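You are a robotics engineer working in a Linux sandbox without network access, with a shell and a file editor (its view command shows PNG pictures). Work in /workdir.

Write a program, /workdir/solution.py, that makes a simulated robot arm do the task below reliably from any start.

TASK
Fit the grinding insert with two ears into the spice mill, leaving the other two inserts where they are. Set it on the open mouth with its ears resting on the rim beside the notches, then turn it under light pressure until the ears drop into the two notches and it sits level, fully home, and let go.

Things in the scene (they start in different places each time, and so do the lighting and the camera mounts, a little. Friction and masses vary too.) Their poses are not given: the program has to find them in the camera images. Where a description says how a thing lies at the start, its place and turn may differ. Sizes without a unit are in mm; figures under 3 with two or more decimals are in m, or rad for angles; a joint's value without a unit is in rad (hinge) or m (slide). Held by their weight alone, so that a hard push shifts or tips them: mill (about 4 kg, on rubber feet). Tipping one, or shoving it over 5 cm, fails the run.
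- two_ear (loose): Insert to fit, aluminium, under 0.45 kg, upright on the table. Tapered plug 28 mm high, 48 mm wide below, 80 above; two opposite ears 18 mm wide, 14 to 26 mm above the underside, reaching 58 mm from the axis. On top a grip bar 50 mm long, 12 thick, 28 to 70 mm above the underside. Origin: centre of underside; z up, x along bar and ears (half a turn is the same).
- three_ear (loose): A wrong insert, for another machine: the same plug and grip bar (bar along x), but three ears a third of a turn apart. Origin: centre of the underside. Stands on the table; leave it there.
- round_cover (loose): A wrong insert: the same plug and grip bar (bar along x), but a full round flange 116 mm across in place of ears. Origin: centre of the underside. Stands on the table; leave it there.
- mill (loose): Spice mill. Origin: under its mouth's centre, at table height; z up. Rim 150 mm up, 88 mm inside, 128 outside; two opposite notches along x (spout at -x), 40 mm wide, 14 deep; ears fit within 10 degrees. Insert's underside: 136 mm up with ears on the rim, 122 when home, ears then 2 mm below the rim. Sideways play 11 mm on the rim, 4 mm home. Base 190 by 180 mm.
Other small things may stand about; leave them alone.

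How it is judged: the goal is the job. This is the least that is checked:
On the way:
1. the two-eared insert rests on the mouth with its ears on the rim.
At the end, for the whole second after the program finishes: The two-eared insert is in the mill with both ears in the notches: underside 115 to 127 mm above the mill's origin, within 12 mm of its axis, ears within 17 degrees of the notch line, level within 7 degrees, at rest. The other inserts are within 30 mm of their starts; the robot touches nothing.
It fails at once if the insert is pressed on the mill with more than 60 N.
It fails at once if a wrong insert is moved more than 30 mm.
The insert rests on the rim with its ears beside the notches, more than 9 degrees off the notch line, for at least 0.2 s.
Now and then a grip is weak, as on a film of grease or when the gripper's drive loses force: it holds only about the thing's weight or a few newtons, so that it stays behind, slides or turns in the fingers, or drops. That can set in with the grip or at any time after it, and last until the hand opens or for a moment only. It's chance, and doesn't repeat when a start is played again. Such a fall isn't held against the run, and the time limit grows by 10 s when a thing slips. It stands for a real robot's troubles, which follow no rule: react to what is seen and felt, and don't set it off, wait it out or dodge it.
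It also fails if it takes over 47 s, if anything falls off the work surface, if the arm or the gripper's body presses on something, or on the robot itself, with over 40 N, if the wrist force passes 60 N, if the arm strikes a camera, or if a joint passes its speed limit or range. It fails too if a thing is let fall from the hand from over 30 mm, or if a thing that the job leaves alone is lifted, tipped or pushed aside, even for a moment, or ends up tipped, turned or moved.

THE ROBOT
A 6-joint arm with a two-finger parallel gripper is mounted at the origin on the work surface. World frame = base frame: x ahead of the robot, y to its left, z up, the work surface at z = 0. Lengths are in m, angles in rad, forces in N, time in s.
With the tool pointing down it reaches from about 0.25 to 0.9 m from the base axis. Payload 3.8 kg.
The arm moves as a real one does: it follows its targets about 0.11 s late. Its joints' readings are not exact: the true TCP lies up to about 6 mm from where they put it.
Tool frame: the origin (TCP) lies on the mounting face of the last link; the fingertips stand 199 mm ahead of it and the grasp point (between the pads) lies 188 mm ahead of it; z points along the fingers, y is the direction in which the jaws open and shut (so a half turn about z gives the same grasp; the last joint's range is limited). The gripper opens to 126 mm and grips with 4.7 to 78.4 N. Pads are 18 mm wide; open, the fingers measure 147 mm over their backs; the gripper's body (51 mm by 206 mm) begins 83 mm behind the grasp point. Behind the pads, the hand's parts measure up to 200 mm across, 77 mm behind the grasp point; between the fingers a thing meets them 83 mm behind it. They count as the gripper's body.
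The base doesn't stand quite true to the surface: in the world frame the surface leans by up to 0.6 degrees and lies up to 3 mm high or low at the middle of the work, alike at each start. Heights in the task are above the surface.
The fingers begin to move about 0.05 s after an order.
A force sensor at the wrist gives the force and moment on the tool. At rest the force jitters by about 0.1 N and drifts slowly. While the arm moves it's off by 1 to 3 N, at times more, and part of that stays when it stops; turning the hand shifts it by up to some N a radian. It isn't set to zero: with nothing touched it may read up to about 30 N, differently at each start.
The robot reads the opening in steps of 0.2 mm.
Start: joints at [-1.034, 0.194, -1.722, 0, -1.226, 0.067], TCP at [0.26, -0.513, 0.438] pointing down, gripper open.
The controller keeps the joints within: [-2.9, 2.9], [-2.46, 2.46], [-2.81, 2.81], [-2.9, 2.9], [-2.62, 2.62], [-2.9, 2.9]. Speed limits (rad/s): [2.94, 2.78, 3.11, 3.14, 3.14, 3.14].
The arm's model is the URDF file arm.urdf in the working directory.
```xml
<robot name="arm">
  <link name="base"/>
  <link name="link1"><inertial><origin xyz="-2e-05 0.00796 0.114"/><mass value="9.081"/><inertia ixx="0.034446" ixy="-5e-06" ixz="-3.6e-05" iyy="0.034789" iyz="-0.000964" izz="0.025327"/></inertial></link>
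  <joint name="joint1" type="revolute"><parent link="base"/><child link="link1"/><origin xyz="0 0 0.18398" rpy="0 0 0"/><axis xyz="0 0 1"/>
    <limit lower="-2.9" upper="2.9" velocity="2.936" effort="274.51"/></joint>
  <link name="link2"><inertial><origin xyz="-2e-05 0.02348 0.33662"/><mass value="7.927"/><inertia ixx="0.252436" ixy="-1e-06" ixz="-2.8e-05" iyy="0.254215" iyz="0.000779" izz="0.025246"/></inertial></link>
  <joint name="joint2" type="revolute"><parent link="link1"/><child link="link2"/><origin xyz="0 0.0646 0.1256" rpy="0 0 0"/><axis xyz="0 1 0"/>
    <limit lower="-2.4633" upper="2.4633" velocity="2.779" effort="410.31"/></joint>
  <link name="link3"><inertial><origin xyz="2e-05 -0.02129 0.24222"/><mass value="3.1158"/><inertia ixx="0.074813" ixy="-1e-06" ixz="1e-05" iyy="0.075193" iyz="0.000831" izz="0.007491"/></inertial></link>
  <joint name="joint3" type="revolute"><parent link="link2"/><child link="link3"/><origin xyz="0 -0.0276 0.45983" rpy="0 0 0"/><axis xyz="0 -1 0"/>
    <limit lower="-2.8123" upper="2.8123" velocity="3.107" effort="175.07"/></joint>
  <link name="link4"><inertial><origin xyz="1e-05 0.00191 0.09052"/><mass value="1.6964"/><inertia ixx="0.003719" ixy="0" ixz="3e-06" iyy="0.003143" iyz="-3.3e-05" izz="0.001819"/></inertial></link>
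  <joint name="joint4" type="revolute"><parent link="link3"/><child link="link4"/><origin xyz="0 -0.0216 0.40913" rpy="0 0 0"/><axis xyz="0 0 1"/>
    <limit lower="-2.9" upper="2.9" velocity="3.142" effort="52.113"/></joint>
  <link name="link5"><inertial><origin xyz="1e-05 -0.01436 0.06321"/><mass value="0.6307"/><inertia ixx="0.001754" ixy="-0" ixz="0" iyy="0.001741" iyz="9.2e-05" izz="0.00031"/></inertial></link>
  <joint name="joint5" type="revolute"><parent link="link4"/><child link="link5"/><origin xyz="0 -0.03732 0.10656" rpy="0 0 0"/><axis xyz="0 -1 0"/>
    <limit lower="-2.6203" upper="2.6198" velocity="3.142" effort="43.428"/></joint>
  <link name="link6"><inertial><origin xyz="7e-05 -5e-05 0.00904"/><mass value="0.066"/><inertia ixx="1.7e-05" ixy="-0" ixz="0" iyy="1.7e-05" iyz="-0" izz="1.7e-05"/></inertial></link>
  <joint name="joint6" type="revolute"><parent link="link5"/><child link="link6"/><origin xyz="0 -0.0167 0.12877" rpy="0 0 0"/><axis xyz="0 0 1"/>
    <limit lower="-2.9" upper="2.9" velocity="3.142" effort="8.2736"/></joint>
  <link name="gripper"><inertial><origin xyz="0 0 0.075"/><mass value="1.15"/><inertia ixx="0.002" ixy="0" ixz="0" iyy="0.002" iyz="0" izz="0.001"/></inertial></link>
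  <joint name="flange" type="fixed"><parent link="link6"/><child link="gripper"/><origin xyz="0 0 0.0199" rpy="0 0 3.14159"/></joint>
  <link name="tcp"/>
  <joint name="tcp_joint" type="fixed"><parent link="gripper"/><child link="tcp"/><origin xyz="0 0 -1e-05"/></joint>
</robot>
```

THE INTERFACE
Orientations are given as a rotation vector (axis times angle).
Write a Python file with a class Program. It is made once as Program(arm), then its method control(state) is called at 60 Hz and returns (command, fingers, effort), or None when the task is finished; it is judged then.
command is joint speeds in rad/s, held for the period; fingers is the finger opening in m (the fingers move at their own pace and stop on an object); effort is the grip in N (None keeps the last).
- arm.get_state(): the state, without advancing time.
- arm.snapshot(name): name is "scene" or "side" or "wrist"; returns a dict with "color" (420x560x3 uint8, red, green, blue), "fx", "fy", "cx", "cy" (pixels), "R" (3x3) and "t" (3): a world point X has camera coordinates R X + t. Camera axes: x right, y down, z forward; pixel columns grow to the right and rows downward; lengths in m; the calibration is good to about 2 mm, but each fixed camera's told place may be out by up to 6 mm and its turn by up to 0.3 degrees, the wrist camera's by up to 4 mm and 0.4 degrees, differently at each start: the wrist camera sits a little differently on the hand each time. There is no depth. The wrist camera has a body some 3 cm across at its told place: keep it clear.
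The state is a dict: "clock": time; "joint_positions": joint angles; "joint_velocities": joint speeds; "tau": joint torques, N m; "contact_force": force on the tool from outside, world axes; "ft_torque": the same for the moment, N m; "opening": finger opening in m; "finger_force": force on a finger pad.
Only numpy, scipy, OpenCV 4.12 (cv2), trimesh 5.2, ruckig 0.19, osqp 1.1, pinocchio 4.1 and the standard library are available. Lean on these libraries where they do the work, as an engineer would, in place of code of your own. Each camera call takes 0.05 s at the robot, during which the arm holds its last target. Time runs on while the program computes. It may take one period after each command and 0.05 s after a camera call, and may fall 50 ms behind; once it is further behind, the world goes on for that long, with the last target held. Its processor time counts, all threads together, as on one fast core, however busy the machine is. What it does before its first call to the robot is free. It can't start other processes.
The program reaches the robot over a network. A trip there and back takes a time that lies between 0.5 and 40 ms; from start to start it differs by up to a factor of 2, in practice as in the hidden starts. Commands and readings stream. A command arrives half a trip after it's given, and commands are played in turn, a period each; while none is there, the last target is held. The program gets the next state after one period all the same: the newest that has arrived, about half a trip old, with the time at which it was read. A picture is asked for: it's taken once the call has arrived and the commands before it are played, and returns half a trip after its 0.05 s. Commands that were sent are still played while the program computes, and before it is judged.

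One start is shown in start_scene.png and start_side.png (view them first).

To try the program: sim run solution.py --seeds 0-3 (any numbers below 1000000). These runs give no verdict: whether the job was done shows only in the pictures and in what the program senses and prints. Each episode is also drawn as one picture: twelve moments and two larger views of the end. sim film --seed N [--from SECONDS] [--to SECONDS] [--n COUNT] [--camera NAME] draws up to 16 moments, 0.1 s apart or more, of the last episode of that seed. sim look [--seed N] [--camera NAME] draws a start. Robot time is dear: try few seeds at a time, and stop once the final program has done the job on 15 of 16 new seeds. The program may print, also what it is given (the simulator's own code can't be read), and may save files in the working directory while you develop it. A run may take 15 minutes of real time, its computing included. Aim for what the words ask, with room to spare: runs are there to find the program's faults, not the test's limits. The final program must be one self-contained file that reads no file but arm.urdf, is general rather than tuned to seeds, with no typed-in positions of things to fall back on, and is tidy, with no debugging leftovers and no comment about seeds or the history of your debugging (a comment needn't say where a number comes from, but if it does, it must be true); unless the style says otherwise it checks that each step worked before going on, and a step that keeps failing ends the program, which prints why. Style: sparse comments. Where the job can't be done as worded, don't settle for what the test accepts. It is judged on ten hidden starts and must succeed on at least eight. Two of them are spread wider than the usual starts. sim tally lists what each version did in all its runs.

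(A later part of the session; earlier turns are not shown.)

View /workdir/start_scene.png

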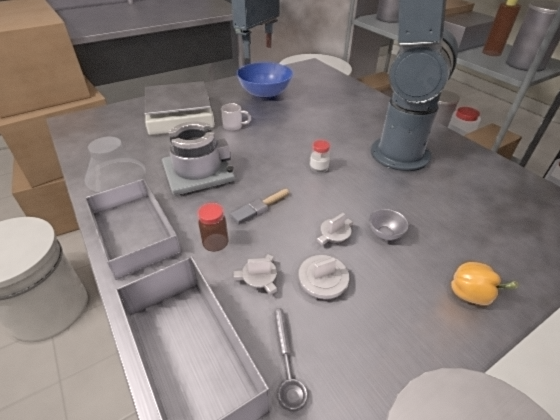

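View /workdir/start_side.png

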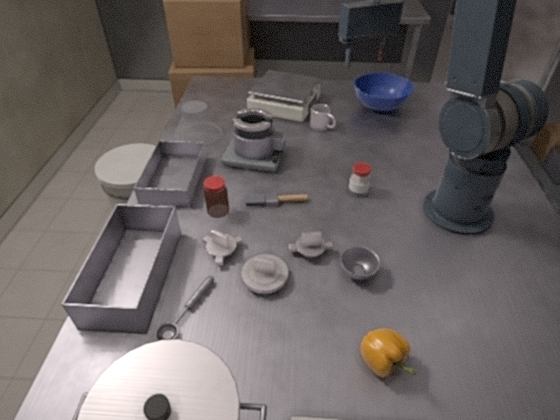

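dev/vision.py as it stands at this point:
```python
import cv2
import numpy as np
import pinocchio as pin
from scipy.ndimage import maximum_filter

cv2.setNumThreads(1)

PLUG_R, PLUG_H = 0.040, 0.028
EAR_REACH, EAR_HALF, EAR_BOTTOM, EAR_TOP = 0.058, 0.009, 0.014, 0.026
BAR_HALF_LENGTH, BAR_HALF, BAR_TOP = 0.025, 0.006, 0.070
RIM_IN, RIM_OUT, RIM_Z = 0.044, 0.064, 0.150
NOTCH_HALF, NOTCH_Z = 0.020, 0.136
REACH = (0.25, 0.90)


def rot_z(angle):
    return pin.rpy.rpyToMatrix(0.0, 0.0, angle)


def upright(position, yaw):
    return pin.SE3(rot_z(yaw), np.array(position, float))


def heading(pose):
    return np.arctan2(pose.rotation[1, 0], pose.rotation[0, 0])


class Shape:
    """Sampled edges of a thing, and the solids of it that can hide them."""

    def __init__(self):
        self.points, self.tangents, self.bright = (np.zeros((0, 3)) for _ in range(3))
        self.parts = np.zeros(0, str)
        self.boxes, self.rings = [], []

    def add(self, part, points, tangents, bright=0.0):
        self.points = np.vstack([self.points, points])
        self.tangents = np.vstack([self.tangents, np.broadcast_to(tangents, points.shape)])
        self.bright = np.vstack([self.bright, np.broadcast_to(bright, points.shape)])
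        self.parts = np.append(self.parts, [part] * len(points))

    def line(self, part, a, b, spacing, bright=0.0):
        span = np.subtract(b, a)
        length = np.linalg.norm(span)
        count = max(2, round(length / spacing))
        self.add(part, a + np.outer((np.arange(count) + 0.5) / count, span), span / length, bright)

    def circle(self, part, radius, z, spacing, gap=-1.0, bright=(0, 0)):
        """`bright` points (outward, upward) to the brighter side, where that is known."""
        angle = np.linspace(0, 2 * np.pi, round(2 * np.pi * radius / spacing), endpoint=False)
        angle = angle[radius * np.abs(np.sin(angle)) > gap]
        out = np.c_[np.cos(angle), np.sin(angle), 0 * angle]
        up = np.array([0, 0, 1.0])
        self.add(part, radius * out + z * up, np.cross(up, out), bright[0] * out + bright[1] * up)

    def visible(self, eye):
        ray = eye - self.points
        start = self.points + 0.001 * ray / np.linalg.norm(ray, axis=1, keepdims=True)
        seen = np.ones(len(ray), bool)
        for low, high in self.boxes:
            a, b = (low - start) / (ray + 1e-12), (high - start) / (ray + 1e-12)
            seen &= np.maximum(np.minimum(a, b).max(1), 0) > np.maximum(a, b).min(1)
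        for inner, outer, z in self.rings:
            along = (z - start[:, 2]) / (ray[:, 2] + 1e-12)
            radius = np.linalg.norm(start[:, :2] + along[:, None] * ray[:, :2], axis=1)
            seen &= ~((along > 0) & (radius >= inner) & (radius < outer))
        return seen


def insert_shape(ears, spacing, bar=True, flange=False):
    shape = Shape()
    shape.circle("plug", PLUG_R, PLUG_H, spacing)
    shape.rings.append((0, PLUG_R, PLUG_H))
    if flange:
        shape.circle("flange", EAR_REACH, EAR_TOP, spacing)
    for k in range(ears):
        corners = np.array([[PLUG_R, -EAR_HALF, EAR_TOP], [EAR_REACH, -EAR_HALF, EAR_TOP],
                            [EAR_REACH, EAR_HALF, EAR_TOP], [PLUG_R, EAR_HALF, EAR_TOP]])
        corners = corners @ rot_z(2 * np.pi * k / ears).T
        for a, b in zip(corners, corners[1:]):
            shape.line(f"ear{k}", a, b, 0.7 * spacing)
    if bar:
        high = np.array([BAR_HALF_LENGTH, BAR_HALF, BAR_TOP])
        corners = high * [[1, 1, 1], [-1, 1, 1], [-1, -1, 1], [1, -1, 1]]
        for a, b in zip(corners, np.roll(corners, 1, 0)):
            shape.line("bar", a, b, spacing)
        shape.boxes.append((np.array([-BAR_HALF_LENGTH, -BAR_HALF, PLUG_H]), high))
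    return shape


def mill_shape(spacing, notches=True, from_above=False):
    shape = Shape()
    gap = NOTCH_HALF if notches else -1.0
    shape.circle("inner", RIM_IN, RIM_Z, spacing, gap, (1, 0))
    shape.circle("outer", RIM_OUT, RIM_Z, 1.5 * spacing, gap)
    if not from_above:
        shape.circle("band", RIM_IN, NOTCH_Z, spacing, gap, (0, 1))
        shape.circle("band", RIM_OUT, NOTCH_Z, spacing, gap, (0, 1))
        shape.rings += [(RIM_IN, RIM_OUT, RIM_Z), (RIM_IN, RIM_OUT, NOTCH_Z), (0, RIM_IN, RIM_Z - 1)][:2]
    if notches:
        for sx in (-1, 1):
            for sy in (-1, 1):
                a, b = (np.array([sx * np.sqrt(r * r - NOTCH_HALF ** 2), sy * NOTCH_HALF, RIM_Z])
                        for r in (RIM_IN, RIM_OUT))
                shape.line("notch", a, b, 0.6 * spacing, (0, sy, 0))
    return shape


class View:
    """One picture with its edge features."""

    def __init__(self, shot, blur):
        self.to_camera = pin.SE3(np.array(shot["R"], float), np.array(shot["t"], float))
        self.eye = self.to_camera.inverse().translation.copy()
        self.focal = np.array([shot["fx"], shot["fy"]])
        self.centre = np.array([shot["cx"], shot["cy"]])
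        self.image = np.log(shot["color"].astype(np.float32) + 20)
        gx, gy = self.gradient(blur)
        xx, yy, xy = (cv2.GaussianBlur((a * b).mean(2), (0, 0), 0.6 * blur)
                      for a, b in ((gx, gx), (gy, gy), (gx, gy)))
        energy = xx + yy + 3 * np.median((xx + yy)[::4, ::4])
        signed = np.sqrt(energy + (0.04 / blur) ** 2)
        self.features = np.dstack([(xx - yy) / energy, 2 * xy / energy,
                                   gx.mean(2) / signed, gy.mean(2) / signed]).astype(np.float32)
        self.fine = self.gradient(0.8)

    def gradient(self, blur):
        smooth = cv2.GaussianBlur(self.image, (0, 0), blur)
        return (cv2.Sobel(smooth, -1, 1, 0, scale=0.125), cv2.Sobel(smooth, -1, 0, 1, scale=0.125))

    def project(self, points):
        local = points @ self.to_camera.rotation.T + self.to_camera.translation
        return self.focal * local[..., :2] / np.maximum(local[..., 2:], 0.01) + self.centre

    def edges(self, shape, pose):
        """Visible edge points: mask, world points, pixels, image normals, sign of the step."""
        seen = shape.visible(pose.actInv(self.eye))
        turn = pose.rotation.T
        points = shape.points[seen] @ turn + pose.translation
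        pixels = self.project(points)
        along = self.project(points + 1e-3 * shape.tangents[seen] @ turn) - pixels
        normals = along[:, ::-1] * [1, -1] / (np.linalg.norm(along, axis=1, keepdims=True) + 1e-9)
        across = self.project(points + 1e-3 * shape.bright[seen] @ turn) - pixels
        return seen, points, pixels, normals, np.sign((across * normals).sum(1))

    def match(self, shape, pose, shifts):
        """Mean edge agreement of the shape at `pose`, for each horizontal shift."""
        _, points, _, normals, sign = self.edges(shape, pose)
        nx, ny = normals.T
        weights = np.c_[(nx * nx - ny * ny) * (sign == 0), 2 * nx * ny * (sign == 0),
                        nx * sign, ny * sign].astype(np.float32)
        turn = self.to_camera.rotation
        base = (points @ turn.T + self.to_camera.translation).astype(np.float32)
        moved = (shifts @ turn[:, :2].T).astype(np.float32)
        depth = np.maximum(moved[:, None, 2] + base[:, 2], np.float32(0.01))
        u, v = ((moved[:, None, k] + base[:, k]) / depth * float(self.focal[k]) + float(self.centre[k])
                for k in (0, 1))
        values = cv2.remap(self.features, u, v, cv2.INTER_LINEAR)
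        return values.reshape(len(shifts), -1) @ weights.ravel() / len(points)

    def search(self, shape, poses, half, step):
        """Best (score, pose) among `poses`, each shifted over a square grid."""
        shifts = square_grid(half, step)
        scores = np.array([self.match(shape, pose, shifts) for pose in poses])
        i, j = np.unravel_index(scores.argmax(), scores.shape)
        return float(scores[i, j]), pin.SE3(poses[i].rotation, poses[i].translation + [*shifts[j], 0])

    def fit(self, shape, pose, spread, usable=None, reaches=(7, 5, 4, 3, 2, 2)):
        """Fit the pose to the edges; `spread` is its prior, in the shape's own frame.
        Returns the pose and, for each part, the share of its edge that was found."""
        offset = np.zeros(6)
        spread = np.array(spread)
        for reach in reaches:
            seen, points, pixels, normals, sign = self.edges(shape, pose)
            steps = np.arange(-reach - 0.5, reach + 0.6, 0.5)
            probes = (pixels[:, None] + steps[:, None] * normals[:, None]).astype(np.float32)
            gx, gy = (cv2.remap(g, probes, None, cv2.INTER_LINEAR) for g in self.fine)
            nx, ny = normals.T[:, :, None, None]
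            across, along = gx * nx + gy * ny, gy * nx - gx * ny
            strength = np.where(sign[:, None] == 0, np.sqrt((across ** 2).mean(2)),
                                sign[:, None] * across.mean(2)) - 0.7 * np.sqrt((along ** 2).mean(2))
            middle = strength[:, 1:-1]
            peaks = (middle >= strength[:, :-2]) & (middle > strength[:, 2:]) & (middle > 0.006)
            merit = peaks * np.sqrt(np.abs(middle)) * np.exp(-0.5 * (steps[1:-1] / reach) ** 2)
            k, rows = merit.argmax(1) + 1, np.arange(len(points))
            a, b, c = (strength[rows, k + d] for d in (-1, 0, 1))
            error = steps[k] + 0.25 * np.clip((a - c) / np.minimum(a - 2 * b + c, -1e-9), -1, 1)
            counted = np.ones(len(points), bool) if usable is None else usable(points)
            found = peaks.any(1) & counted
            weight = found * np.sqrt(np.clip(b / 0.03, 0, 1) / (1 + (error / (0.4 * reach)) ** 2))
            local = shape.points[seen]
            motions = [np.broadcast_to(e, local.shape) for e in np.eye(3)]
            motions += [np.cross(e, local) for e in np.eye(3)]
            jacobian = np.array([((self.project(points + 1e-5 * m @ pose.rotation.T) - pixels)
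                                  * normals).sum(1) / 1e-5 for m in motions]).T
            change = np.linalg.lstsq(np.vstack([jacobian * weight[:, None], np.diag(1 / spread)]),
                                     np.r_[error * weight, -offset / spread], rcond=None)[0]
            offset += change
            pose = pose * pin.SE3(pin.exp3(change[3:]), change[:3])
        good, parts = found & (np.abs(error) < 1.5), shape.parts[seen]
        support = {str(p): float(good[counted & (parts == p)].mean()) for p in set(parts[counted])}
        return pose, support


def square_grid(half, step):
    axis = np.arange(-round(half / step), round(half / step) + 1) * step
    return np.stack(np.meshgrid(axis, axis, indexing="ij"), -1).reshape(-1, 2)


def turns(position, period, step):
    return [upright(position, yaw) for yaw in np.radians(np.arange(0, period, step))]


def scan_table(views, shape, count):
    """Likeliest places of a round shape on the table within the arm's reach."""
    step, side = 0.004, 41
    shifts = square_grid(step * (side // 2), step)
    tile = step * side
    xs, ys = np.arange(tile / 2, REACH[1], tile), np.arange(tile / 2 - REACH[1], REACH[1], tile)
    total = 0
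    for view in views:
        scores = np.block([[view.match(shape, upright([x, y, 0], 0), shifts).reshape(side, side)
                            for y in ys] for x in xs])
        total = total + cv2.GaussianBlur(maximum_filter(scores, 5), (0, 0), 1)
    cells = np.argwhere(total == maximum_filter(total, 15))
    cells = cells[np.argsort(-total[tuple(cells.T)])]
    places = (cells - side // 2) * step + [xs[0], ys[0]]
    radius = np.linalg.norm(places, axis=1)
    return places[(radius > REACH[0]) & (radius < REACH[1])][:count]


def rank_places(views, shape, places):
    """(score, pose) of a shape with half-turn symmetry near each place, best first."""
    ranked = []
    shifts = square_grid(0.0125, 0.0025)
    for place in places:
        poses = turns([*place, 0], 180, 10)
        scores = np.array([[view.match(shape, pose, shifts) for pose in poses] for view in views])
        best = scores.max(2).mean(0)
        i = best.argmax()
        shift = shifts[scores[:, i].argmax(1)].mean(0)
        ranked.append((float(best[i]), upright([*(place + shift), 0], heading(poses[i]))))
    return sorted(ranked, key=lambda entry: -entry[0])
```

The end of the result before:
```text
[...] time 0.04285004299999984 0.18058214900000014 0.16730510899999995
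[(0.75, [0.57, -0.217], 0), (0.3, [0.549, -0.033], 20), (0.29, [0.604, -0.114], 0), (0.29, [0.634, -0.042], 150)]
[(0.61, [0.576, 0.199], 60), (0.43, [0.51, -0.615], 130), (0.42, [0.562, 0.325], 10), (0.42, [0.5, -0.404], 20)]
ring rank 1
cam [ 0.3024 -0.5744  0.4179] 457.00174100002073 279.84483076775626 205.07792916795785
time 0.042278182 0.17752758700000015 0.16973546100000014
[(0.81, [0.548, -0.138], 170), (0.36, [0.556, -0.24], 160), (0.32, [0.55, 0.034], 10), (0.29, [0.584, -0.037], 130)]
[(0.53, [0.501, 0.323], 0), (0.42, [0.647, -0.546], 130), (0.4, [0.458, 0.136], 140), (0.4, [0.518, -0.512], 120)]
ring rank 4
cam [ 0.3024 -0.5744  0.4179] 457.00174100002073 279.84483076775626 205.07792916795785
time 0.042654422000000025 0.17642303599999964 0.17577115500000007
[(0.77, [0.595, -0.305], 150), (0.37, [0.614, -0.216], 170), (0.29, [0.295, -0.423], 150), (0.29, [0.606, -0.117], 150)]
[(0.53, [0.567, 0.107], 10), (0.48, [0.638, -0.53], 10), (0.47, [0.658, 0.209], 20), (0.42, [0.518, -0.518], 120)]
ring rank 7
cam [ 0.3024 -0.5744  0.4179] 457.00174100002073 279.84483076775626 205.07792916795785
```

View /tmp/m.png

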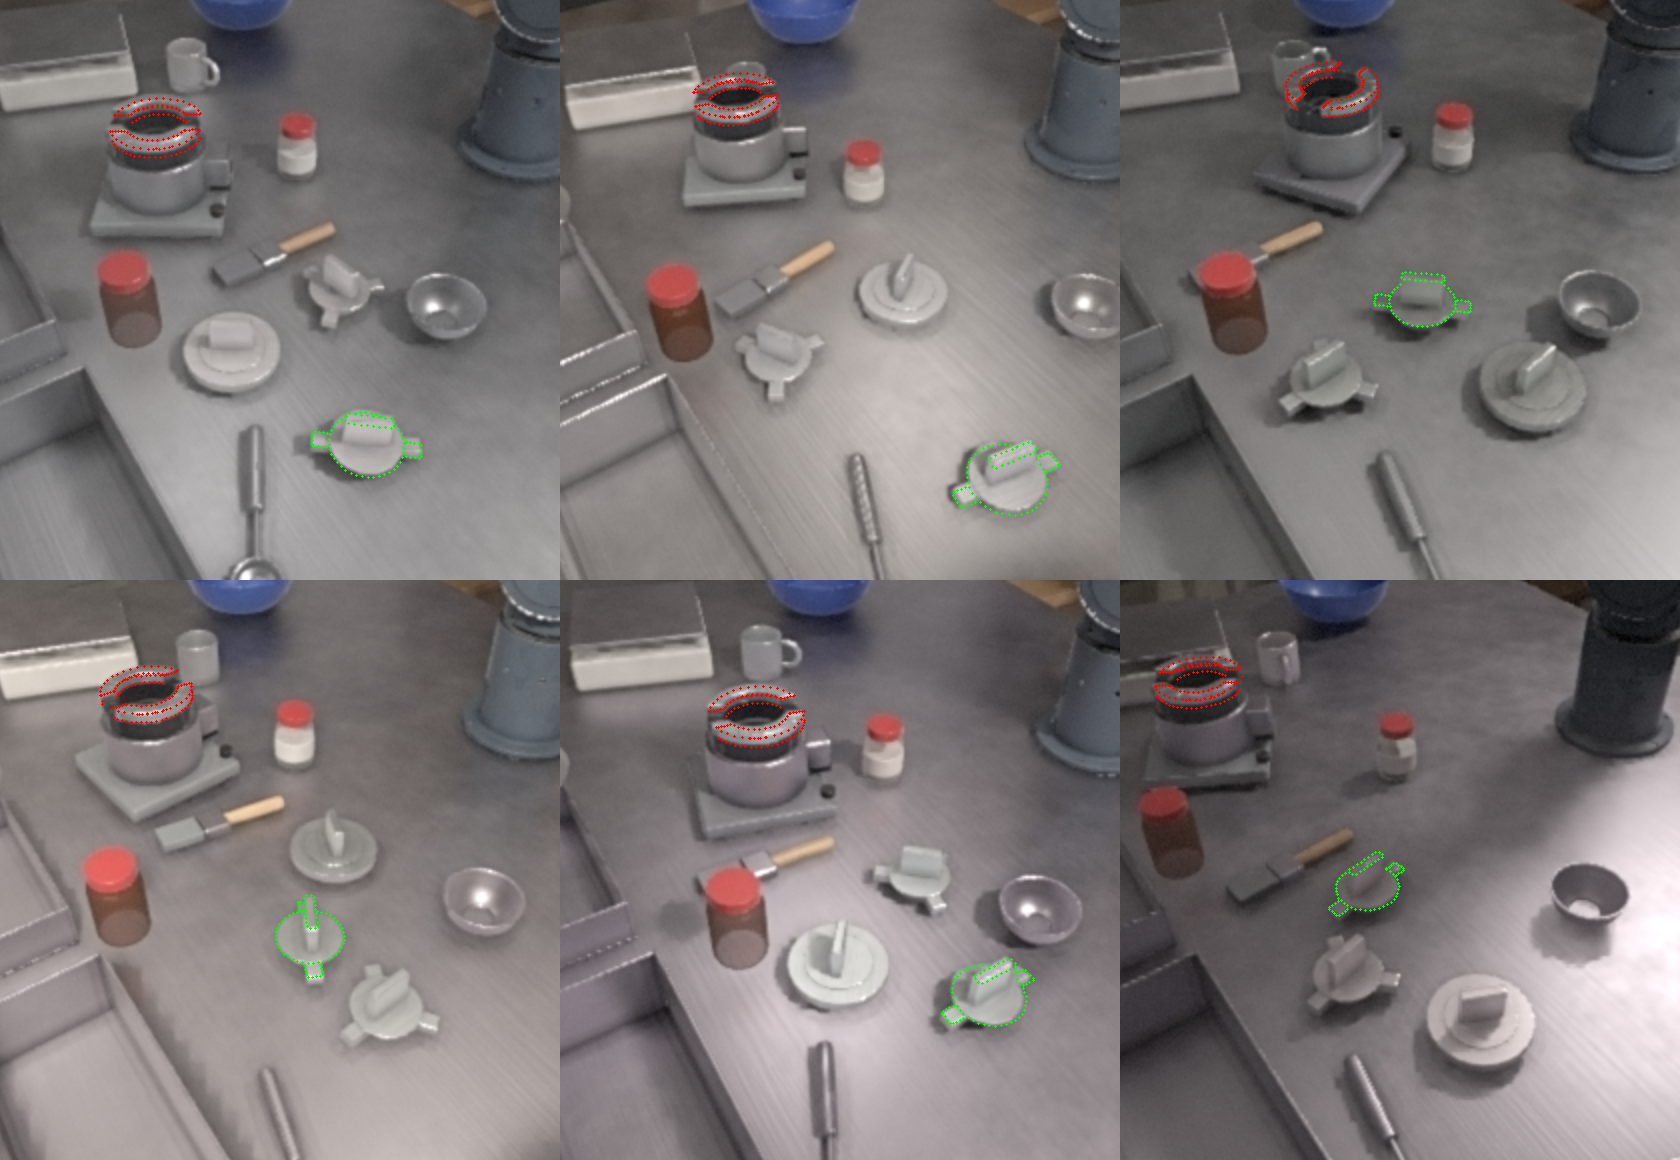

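```bash
cd /workdir; python3 - <<'E'
s=open('dev/vision.py').read()
s=s.replace("""        turn = self.to_camera.rotation
        base""","""        weights[:, :2] -= weights[:, :2].mean(0)  # plain stripes must not score
        turn = self.to_camera.rotation
        base""")
s=s.replace("[(RIM_IN, RIM_OUT, RIM_Z), (RIM_IN, RIM_OUT, NOTCH_Z), (0, RIM_IN, RIM_Z - 1)][:2]","[(RIM_IN, RIM_OUT, RIM_Z), (RIM_IN, RIM_OUT, NOTCH_Z)]")
open('dev/vision.py','w').write(s)
E
sed -i 's/False),14)/False),24)/' dev/t1.py
cat > dev/t2.py <<'E'
import pickle,glob,time,sys
sys.path.insert(0,'dev')
from vision import *
np.set_printoptions(precision=4,suppress=True)
D=[pickle.load(open(f,'rb'))[0] for f in sorted(glob.glob('data/sv*'))]
def crop(c,v,sh,p,h=125,s=3):
    im=cv2.resize(c['color'][...,::-1],None,fx=s,fy=s,interpolation=cv2.INTER_CUBIC)
    U=v.edges(sh,p)[2]
    for u in U: cv2.circle(im,tuple(np.round((u+.5)*s-.5).astype(int)),1,(0,0,255),-1)
    return cv2.resize(cv2.getRectSubPix(im,(2*h*s,2*h*s),tuple(U.mean(0)*s)),(600,600),interpolation=cv2.INTER_AREA)
A=[];B=[]
for d in D:
    V=[View(c,.9) for c in d[:2]]
    M=rank_places(V,mill_shape(.007),scan_table(V,mill_shape(.014,False),4))
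    I=rank_places(V,insert_shape(2,.006),scan_table(V,insert_shape(0,.009,False),24))
    t=time.process_time()
    v=View(d[3],1.8);s,p=v.search(mill_shape(.005,from_above=True),turns(M[0][1].translation,180,5),.02,.002)
    sh=mill_shape(.002,from_above=True)
    p2,sup=v.fit(sh,p,[.01,.01,.01,.005,.005,.1]);print('mill',round(s,2),M[0][1].translation,p.translation,p2.translation,np.degrees(pin.rpy.matrixToRpy(p2.rotation)).round(1),{k:round(x,2) for k,x in sup.items()},time.process_time()-t)
    A.append(crop(d[3],v,sh,p2))
    for k in (4,5):
        v=View(d[k],1.5);s,p=v.search(insert_shape(2,.004),turns(I[0][1].translation,180,5),.02,.002)
        sh=insert_shape(2,.002)
        p2,sup=v.fit(sh,p,[.01,.01,.01,.005,.005,.1]);print('  ins',round(s,2),I[0][1].translation,p.translation,p2.translation,np.degrees(pin.rpy.matrixToRpy(p2.rotation)).round(1),{k:round(x,2) for k,x in sorted(sup.items())})
    B.append(crop(d[5],v,sh,p2,90))
    for _,c in I[1:4]:
        v=View(d[4],1.5);s,p=v.search(insert_shape(2,.004),turns(c.translation,180,5),.02,.002)
        p2,sup=v.fit(sh,p,[.01,.01,.01,.005,.005,.1]);print('     other',round(s,2),p2.translation,{k:round(x,2) for k,x in sorted(sup.items())})
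for n,ims in (('m0',A),('m1',B)): cv2.imwrite(f'/tmp/{n}.png',np.vstack([np.hstack(ims[:3]),np.hstack(ims[3:6])]))
E
export OMP_NUM_THREADS=1 OPENBLAS_NUM_THREADS=1; python3 dev/t1.py | grep -v ^cam; python3 dev/t2.py
```

View /tmp/m0.png

View /tmp/m1.png

```text
time 0.058038754000000026 0.19833825299999996 0.27119312900000003
[(0.71, [0.561, -0.167], 150), (0.29, [0.553, -0.274], 20), (0.29, [0.552, 0.023], 170), (0.22, [0.213, -0.387], 0)]
[(0.49, [0.572, 0.342], 140), (0.39, [0.463, 0.14], 100), (0.35, [0.35, -0.122], 170), (0.31, [0.376, 0.244], 50)]
ring rank 0
time 0.05215056000000007 0.1950353399999999 0.27275826999999997
[(0.64, [0.513, -0.241], 160), (0.31, [0.533, -0.052], 0), (0.23, [0.525, -0.162], 90), (0.18, [0.31, -0.394], 130)]
[(0.54, [0.558, 0.412], 170), (0.37, [0.293, 0.495], 150), (0.34, [0.743, 0.049], 10), (0.34, [0.396, -0.078], 150)]
ring rank 4
time 0.04706101699999987 0.194485389 0.274322191
[(0.66, [0.451, -0.181], 30), (0.28, [0.426, -0.285], 30), (0.26, [0.45, -0.006], 20), (0.25, [0.4, -0.025], 50)]
[(0.4, [0.52, 0.142], 140), (0.39, [0.671, 0.174], 10), (0.33, [0.346, 0.259], 130), (0.33, [0.287, -0.091], 0)]
ring rank 4
time 0.04865630700000012 0.2022209559999999 0.27520528099999986
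[(0.68, [0.57, -0.217], 10), (0.27, [0.548, -0.034], 20), (0.27, [0.634, -0.042], 150), (0.26, [0.604, -0.115], 0)]
[(0.53, [0.576, 0.199], 60), (0.41, [0.563, 0.325], 10), (0.34, [0.379, -0.121], 150), (0.34, [0.29, 0.489], 160)]
ring rank 1
time 0.04740378599999984 0.204357817 0.2937727650000004
[(0.74, [0.548, -0.138], 170), (0.31, [0.556, -0.24], 160), (0.28, [0.543, 0.034], 10), (0.26, [0.584, -0.037], 130)]
[(0.48, [0.501, 0.323], 0), (0.38, [0.457, 0.136], 140), (0.36, [0.381, 0.266], 60), (0.33, [0.287, 0.486], 0)]
ring rank 4
time 0.050271029000000134 0.21480522499999966 0.29161203400000035
[(0.71, [0.595, -0.305], 150), (0.33, [0.614, -0.214], 0), (0.27, [0.611, -0.118], 140), (0.25, [0.295, -0.422], 150)]
[(0.46, [0.567, 0.107], 10), (0.43, [0.658, 0.21], 20), (0.29, [0.638, -0.532], 0), (0.29, [0.74, -0.083], 0)]
ring rank 3
mill 0.73 [ 0.5607 -0.1673  0.    ] [ 0.5647 -0.1833  0.    ] [ 0.5656 -0.1838  0.0036] [ -0.2   0.  147.2] {'outer': 0.85, 'inner': 0.98, 'notch': 1.0} 0.058349545
  ins 0.66 [0.5725 0.3417 0.    ] [0.5765 0.3357 0.    ] [ 0.5769  0.3366 -0.0041] [  0.4  -0.1 144.2] {'bar': 0.85, 'ear0': 0.95, 'ear1': 0.92, 'plug': 0.97}
  ins 0.67 [0.5725 0.3417 0.    ] [0.5765 0.3357 0.    ] [ 0.5764  0.3377 -0.0043] [ -0.1  -0.1 144.7] {'bar': 0.89, 'ear0': 0.95, 'ear1': 0.97, 'plug': 0.98}
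     other 0.48 [ 0.467   0.1315 -0.0042] {'bar': 0.85, 'ear0': 0.28, 'ear1': 1.0, 'plug': 0.96}
     other 0.07 [ 0.3328 -0.0994  0.0042] {'bar': 0.0, 'ear0': 0.67, 'ear1': 0.0, 'plug': 0.27}
     other 0.3 [0.3814 0.2248 0.0093] {'bar': 0.66, 'ear0': 0.67, 'ear1': 0.69, 'plug': 0.6}
mill 0.32 [ 0.5128 -0.2407  0.    ] [ 0.5288 -0.2507  0.    ] [ 0.5266 -0.2509 -0.005 ] [ -0.   -0.1 114.3] {'outer': 0.56, 'inner': 0.49, 'notch': 0.38} 0.057824075000000086
  ins 0.58 [0.558  0.4125 0.    ] [0.554  0.3965 0.    ] [ 0.5528  0.4003 -0.0113] [ -0.1  -0.1 170.3] {'bar': 0.55, 'ear0': 0.97, 'ear1': 0.95, 'plug': 0.96}
  ins 0.58 [0.558  0.4125 0.    ] [0.554  0.3965 0.    ] [ 0.552   0.4016 -0.0089] [  0.5   0.  170.5] {'bar': 0.77, 'ear0': 0.97, 'ear1': 1.0, 'plug': 0.97}
     other 0.19 [0.3175 0.4698 0.0087] {'bar': 0.63, 'ear0': 0.77, 'ear1': 0.74, 'plug': 0.58}
     other 0.02 [ 0.7178  0.0465 -0.002 ] {'bar': 0.0, 'ear0': 0.0, 'ear1': 0.49, 'plug': 0.1}
     other 0.13 [ 0.4129 -0.0644 -0.0149] {'bar': 0.02, 'ear0': 0.54, 'ear1': 0.08, 'plug': 0.27}
mill 0.42 [ 0.4512 -0.1808  0.    ] [ 0.4432 -0.2008  0.    ] [ 0.4451 -0.201   0.0021] [-0.1 -0.  31.5] {'outer': 0.65, 'inner': 0.71, 'notch': 0.64} 0.05568118299999991
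  ins 0.63 [0.5205 0.1418 0.    ] [0.5205 0.1318 0.    ] [ 0.5202  0.1321 -0.0039] [ -0.8  -0.1 138.2] {'bar': 0.97, 'ear0': 1.0, 'ear1': 1.0, 'plug': 0.97}
  ins 0.62 [0.5205 0.1418 0.    ] [0.5205 0.1338 0.    ] [ 0.5201  0.1328 -0.0031] [ -0.5  -0.  138.6] {'bar': 0.68, 'ear0': 0.87, 'ear1': 1.0, 'plug': 0.97}
     other 0.29 [ 0.6764  0.1681 -0.0043] {'bar': 0.13, 'ear0': 0.0, 'ear1': 1.0, 'plug': 0.55}
     other 0.38 [ 0.3403  0.2699 -0.0028] {'bar': 0.45, 'ear0': 0.44, 'ear1': 0.56, 'plug': 0.68}
     other 0.09 [ 0.3073 -0.096  -0.0005] {'bar': 0.0, 'ear0': 0.49, 'ear1': 0.0, 'plug': 0.28}
mill 0.74 [ 0.57   -0.2168  0.    ] [ 0.568  -0.2268  0.    ] [ 0.569  -0.2267  0.005 ] [0.1 0.1 6.1] {'outer': 0.81, 'inner': 1.0, 'notch': 1.0} 0.05221319999999974
  ins 0.69 [0.5765 0.1992 0.    ] [0.5805 0.1932 0.    ] [ 0.5789  0.1927 -0.0045] [ 0.3  0.2 61.5] {'bar': 0.94, 'ear0': 0.95, 'ear1': 1.0, 'plug': 0.98}
  ins 0.69 [0.5765 0.1992 0.    ] [0.5805 0.1932 0.    ] [ 0.5787  0.1934 -0.0032] [ 0.1  0.2 61.6] {'bar': 0.95, 'ear0': 0.67, 'ear1': 1.0, 'plug': 0.98}
     other 0.53 [ 0.5654  0.3191 -0.0028] {'bar': 0.89, 'ear0': 0.97, 'ear1': 0.33, 'plug': 0.98}
     other 0.06 [ 0.3935 -0.1016 -0.006 ] {'bar': 0.0, 'ear0': 0.62, 'ear1': 0.0, 'plug': 0.09}
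     other 0.18 [0.3195 0.4797 0.0127] {'bar': 0.37, 'ear0': 0.51, 'ear1': 0.33, 'plug': 0.39}
mill 0.8 [ 0.5485 -0.138   0.    ] [ 0.5505 -0.152   0.    ] [ 0.5498 -0.1511 -0.0004] [ -0.   -0.1 165.5] {'outer': 0.88, 'inner': 0.99, 'notch': 0.99} 0.05552671199999981
  ins 0.59 [0.5005 0.3233 0.    ] [0.5065 0.3153 0.    ] [ 0.5044  0.3168 -0.0109] [ 0.2 -0.   4.5] {'bar': 0.58, 'ear0': 1.0, 'ear1': 0.97, 'plug': 0.97}
  ins 0.55 [0.5005 0.3233 0.    ] [0.5065 0.3153 0.    ] [ 0.5032  0.3183 -0.0104] [0.4 0.1 4.6] {'bar': 0.85, 'ear0': 0.97, 'ear1': 0.97, 'plug': 0.97}
     other 0.46 [ 0.4617  0.1256 -0.0079] {'bar': 0.81, 'ear0': 0.44, 'ear1': 0.97, 'plug': 0.99}
     other 0.31 [0.381  0.2467 0.0083] {'bar': 0.55, 'ear0': 0.67, 'ear1': 0.41, 'plug': 0.68}
     other 0.18 [ 0.2728  0.4871 -0.0059] {'bar': 0.56, 'ear0': 0.14, 'ear1': 0.74, 'plug': 0.76}
mill 0.54 [ 0.5952 -0.3048  0.    ] [ 0.6012 -0.3208  0.    ] [ 0.601  -0.3205  0.0012] [ -0.   -0.  151.7] {'outer': 0.57, 'inner': 0.66, 'notch': 0.75} 0.056131812999999475
  ins 0.69 [0.5672 0.1067 0.    ] [0.5752 0.0987 0.    ] [ 0.5751  0.0979 -0.0066] [ 0.4  0.1 12.8] {'bar': 0.89, 'ear0': 1.0, 'ear1': 1.0, 'plug': 0.98}
  ins 0.66 [0.5672 0.1067 0.    ] [0.5752 0.1007 0.    ] [ 0.5751  0.0985 -0.0062] [-0.1  0.2 12.7] {'bar': 0.89, 'ear0': 1.0, 'ear1': 1.0, 'plug': 0.95}
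     other 0.31 [ 0.6678  0.2045 -0.0066] {'bar': 0.19, 'ear0': 1.0, 'ear1': 0.0, 'plug': 0.6}
     other 0.0 [ 0.618  -0.5515  0.    ] {'bar': 0.0, 'ear0': 0.0, 'ear1': 0.0, 'plug': 0.0}
     other 0.0 [ 0.7176 -0.0626 -0.0006] {'bar': 0.0, 'ear0': 0.18, 'ear1': 0.0, 'plug': 0.0}
```

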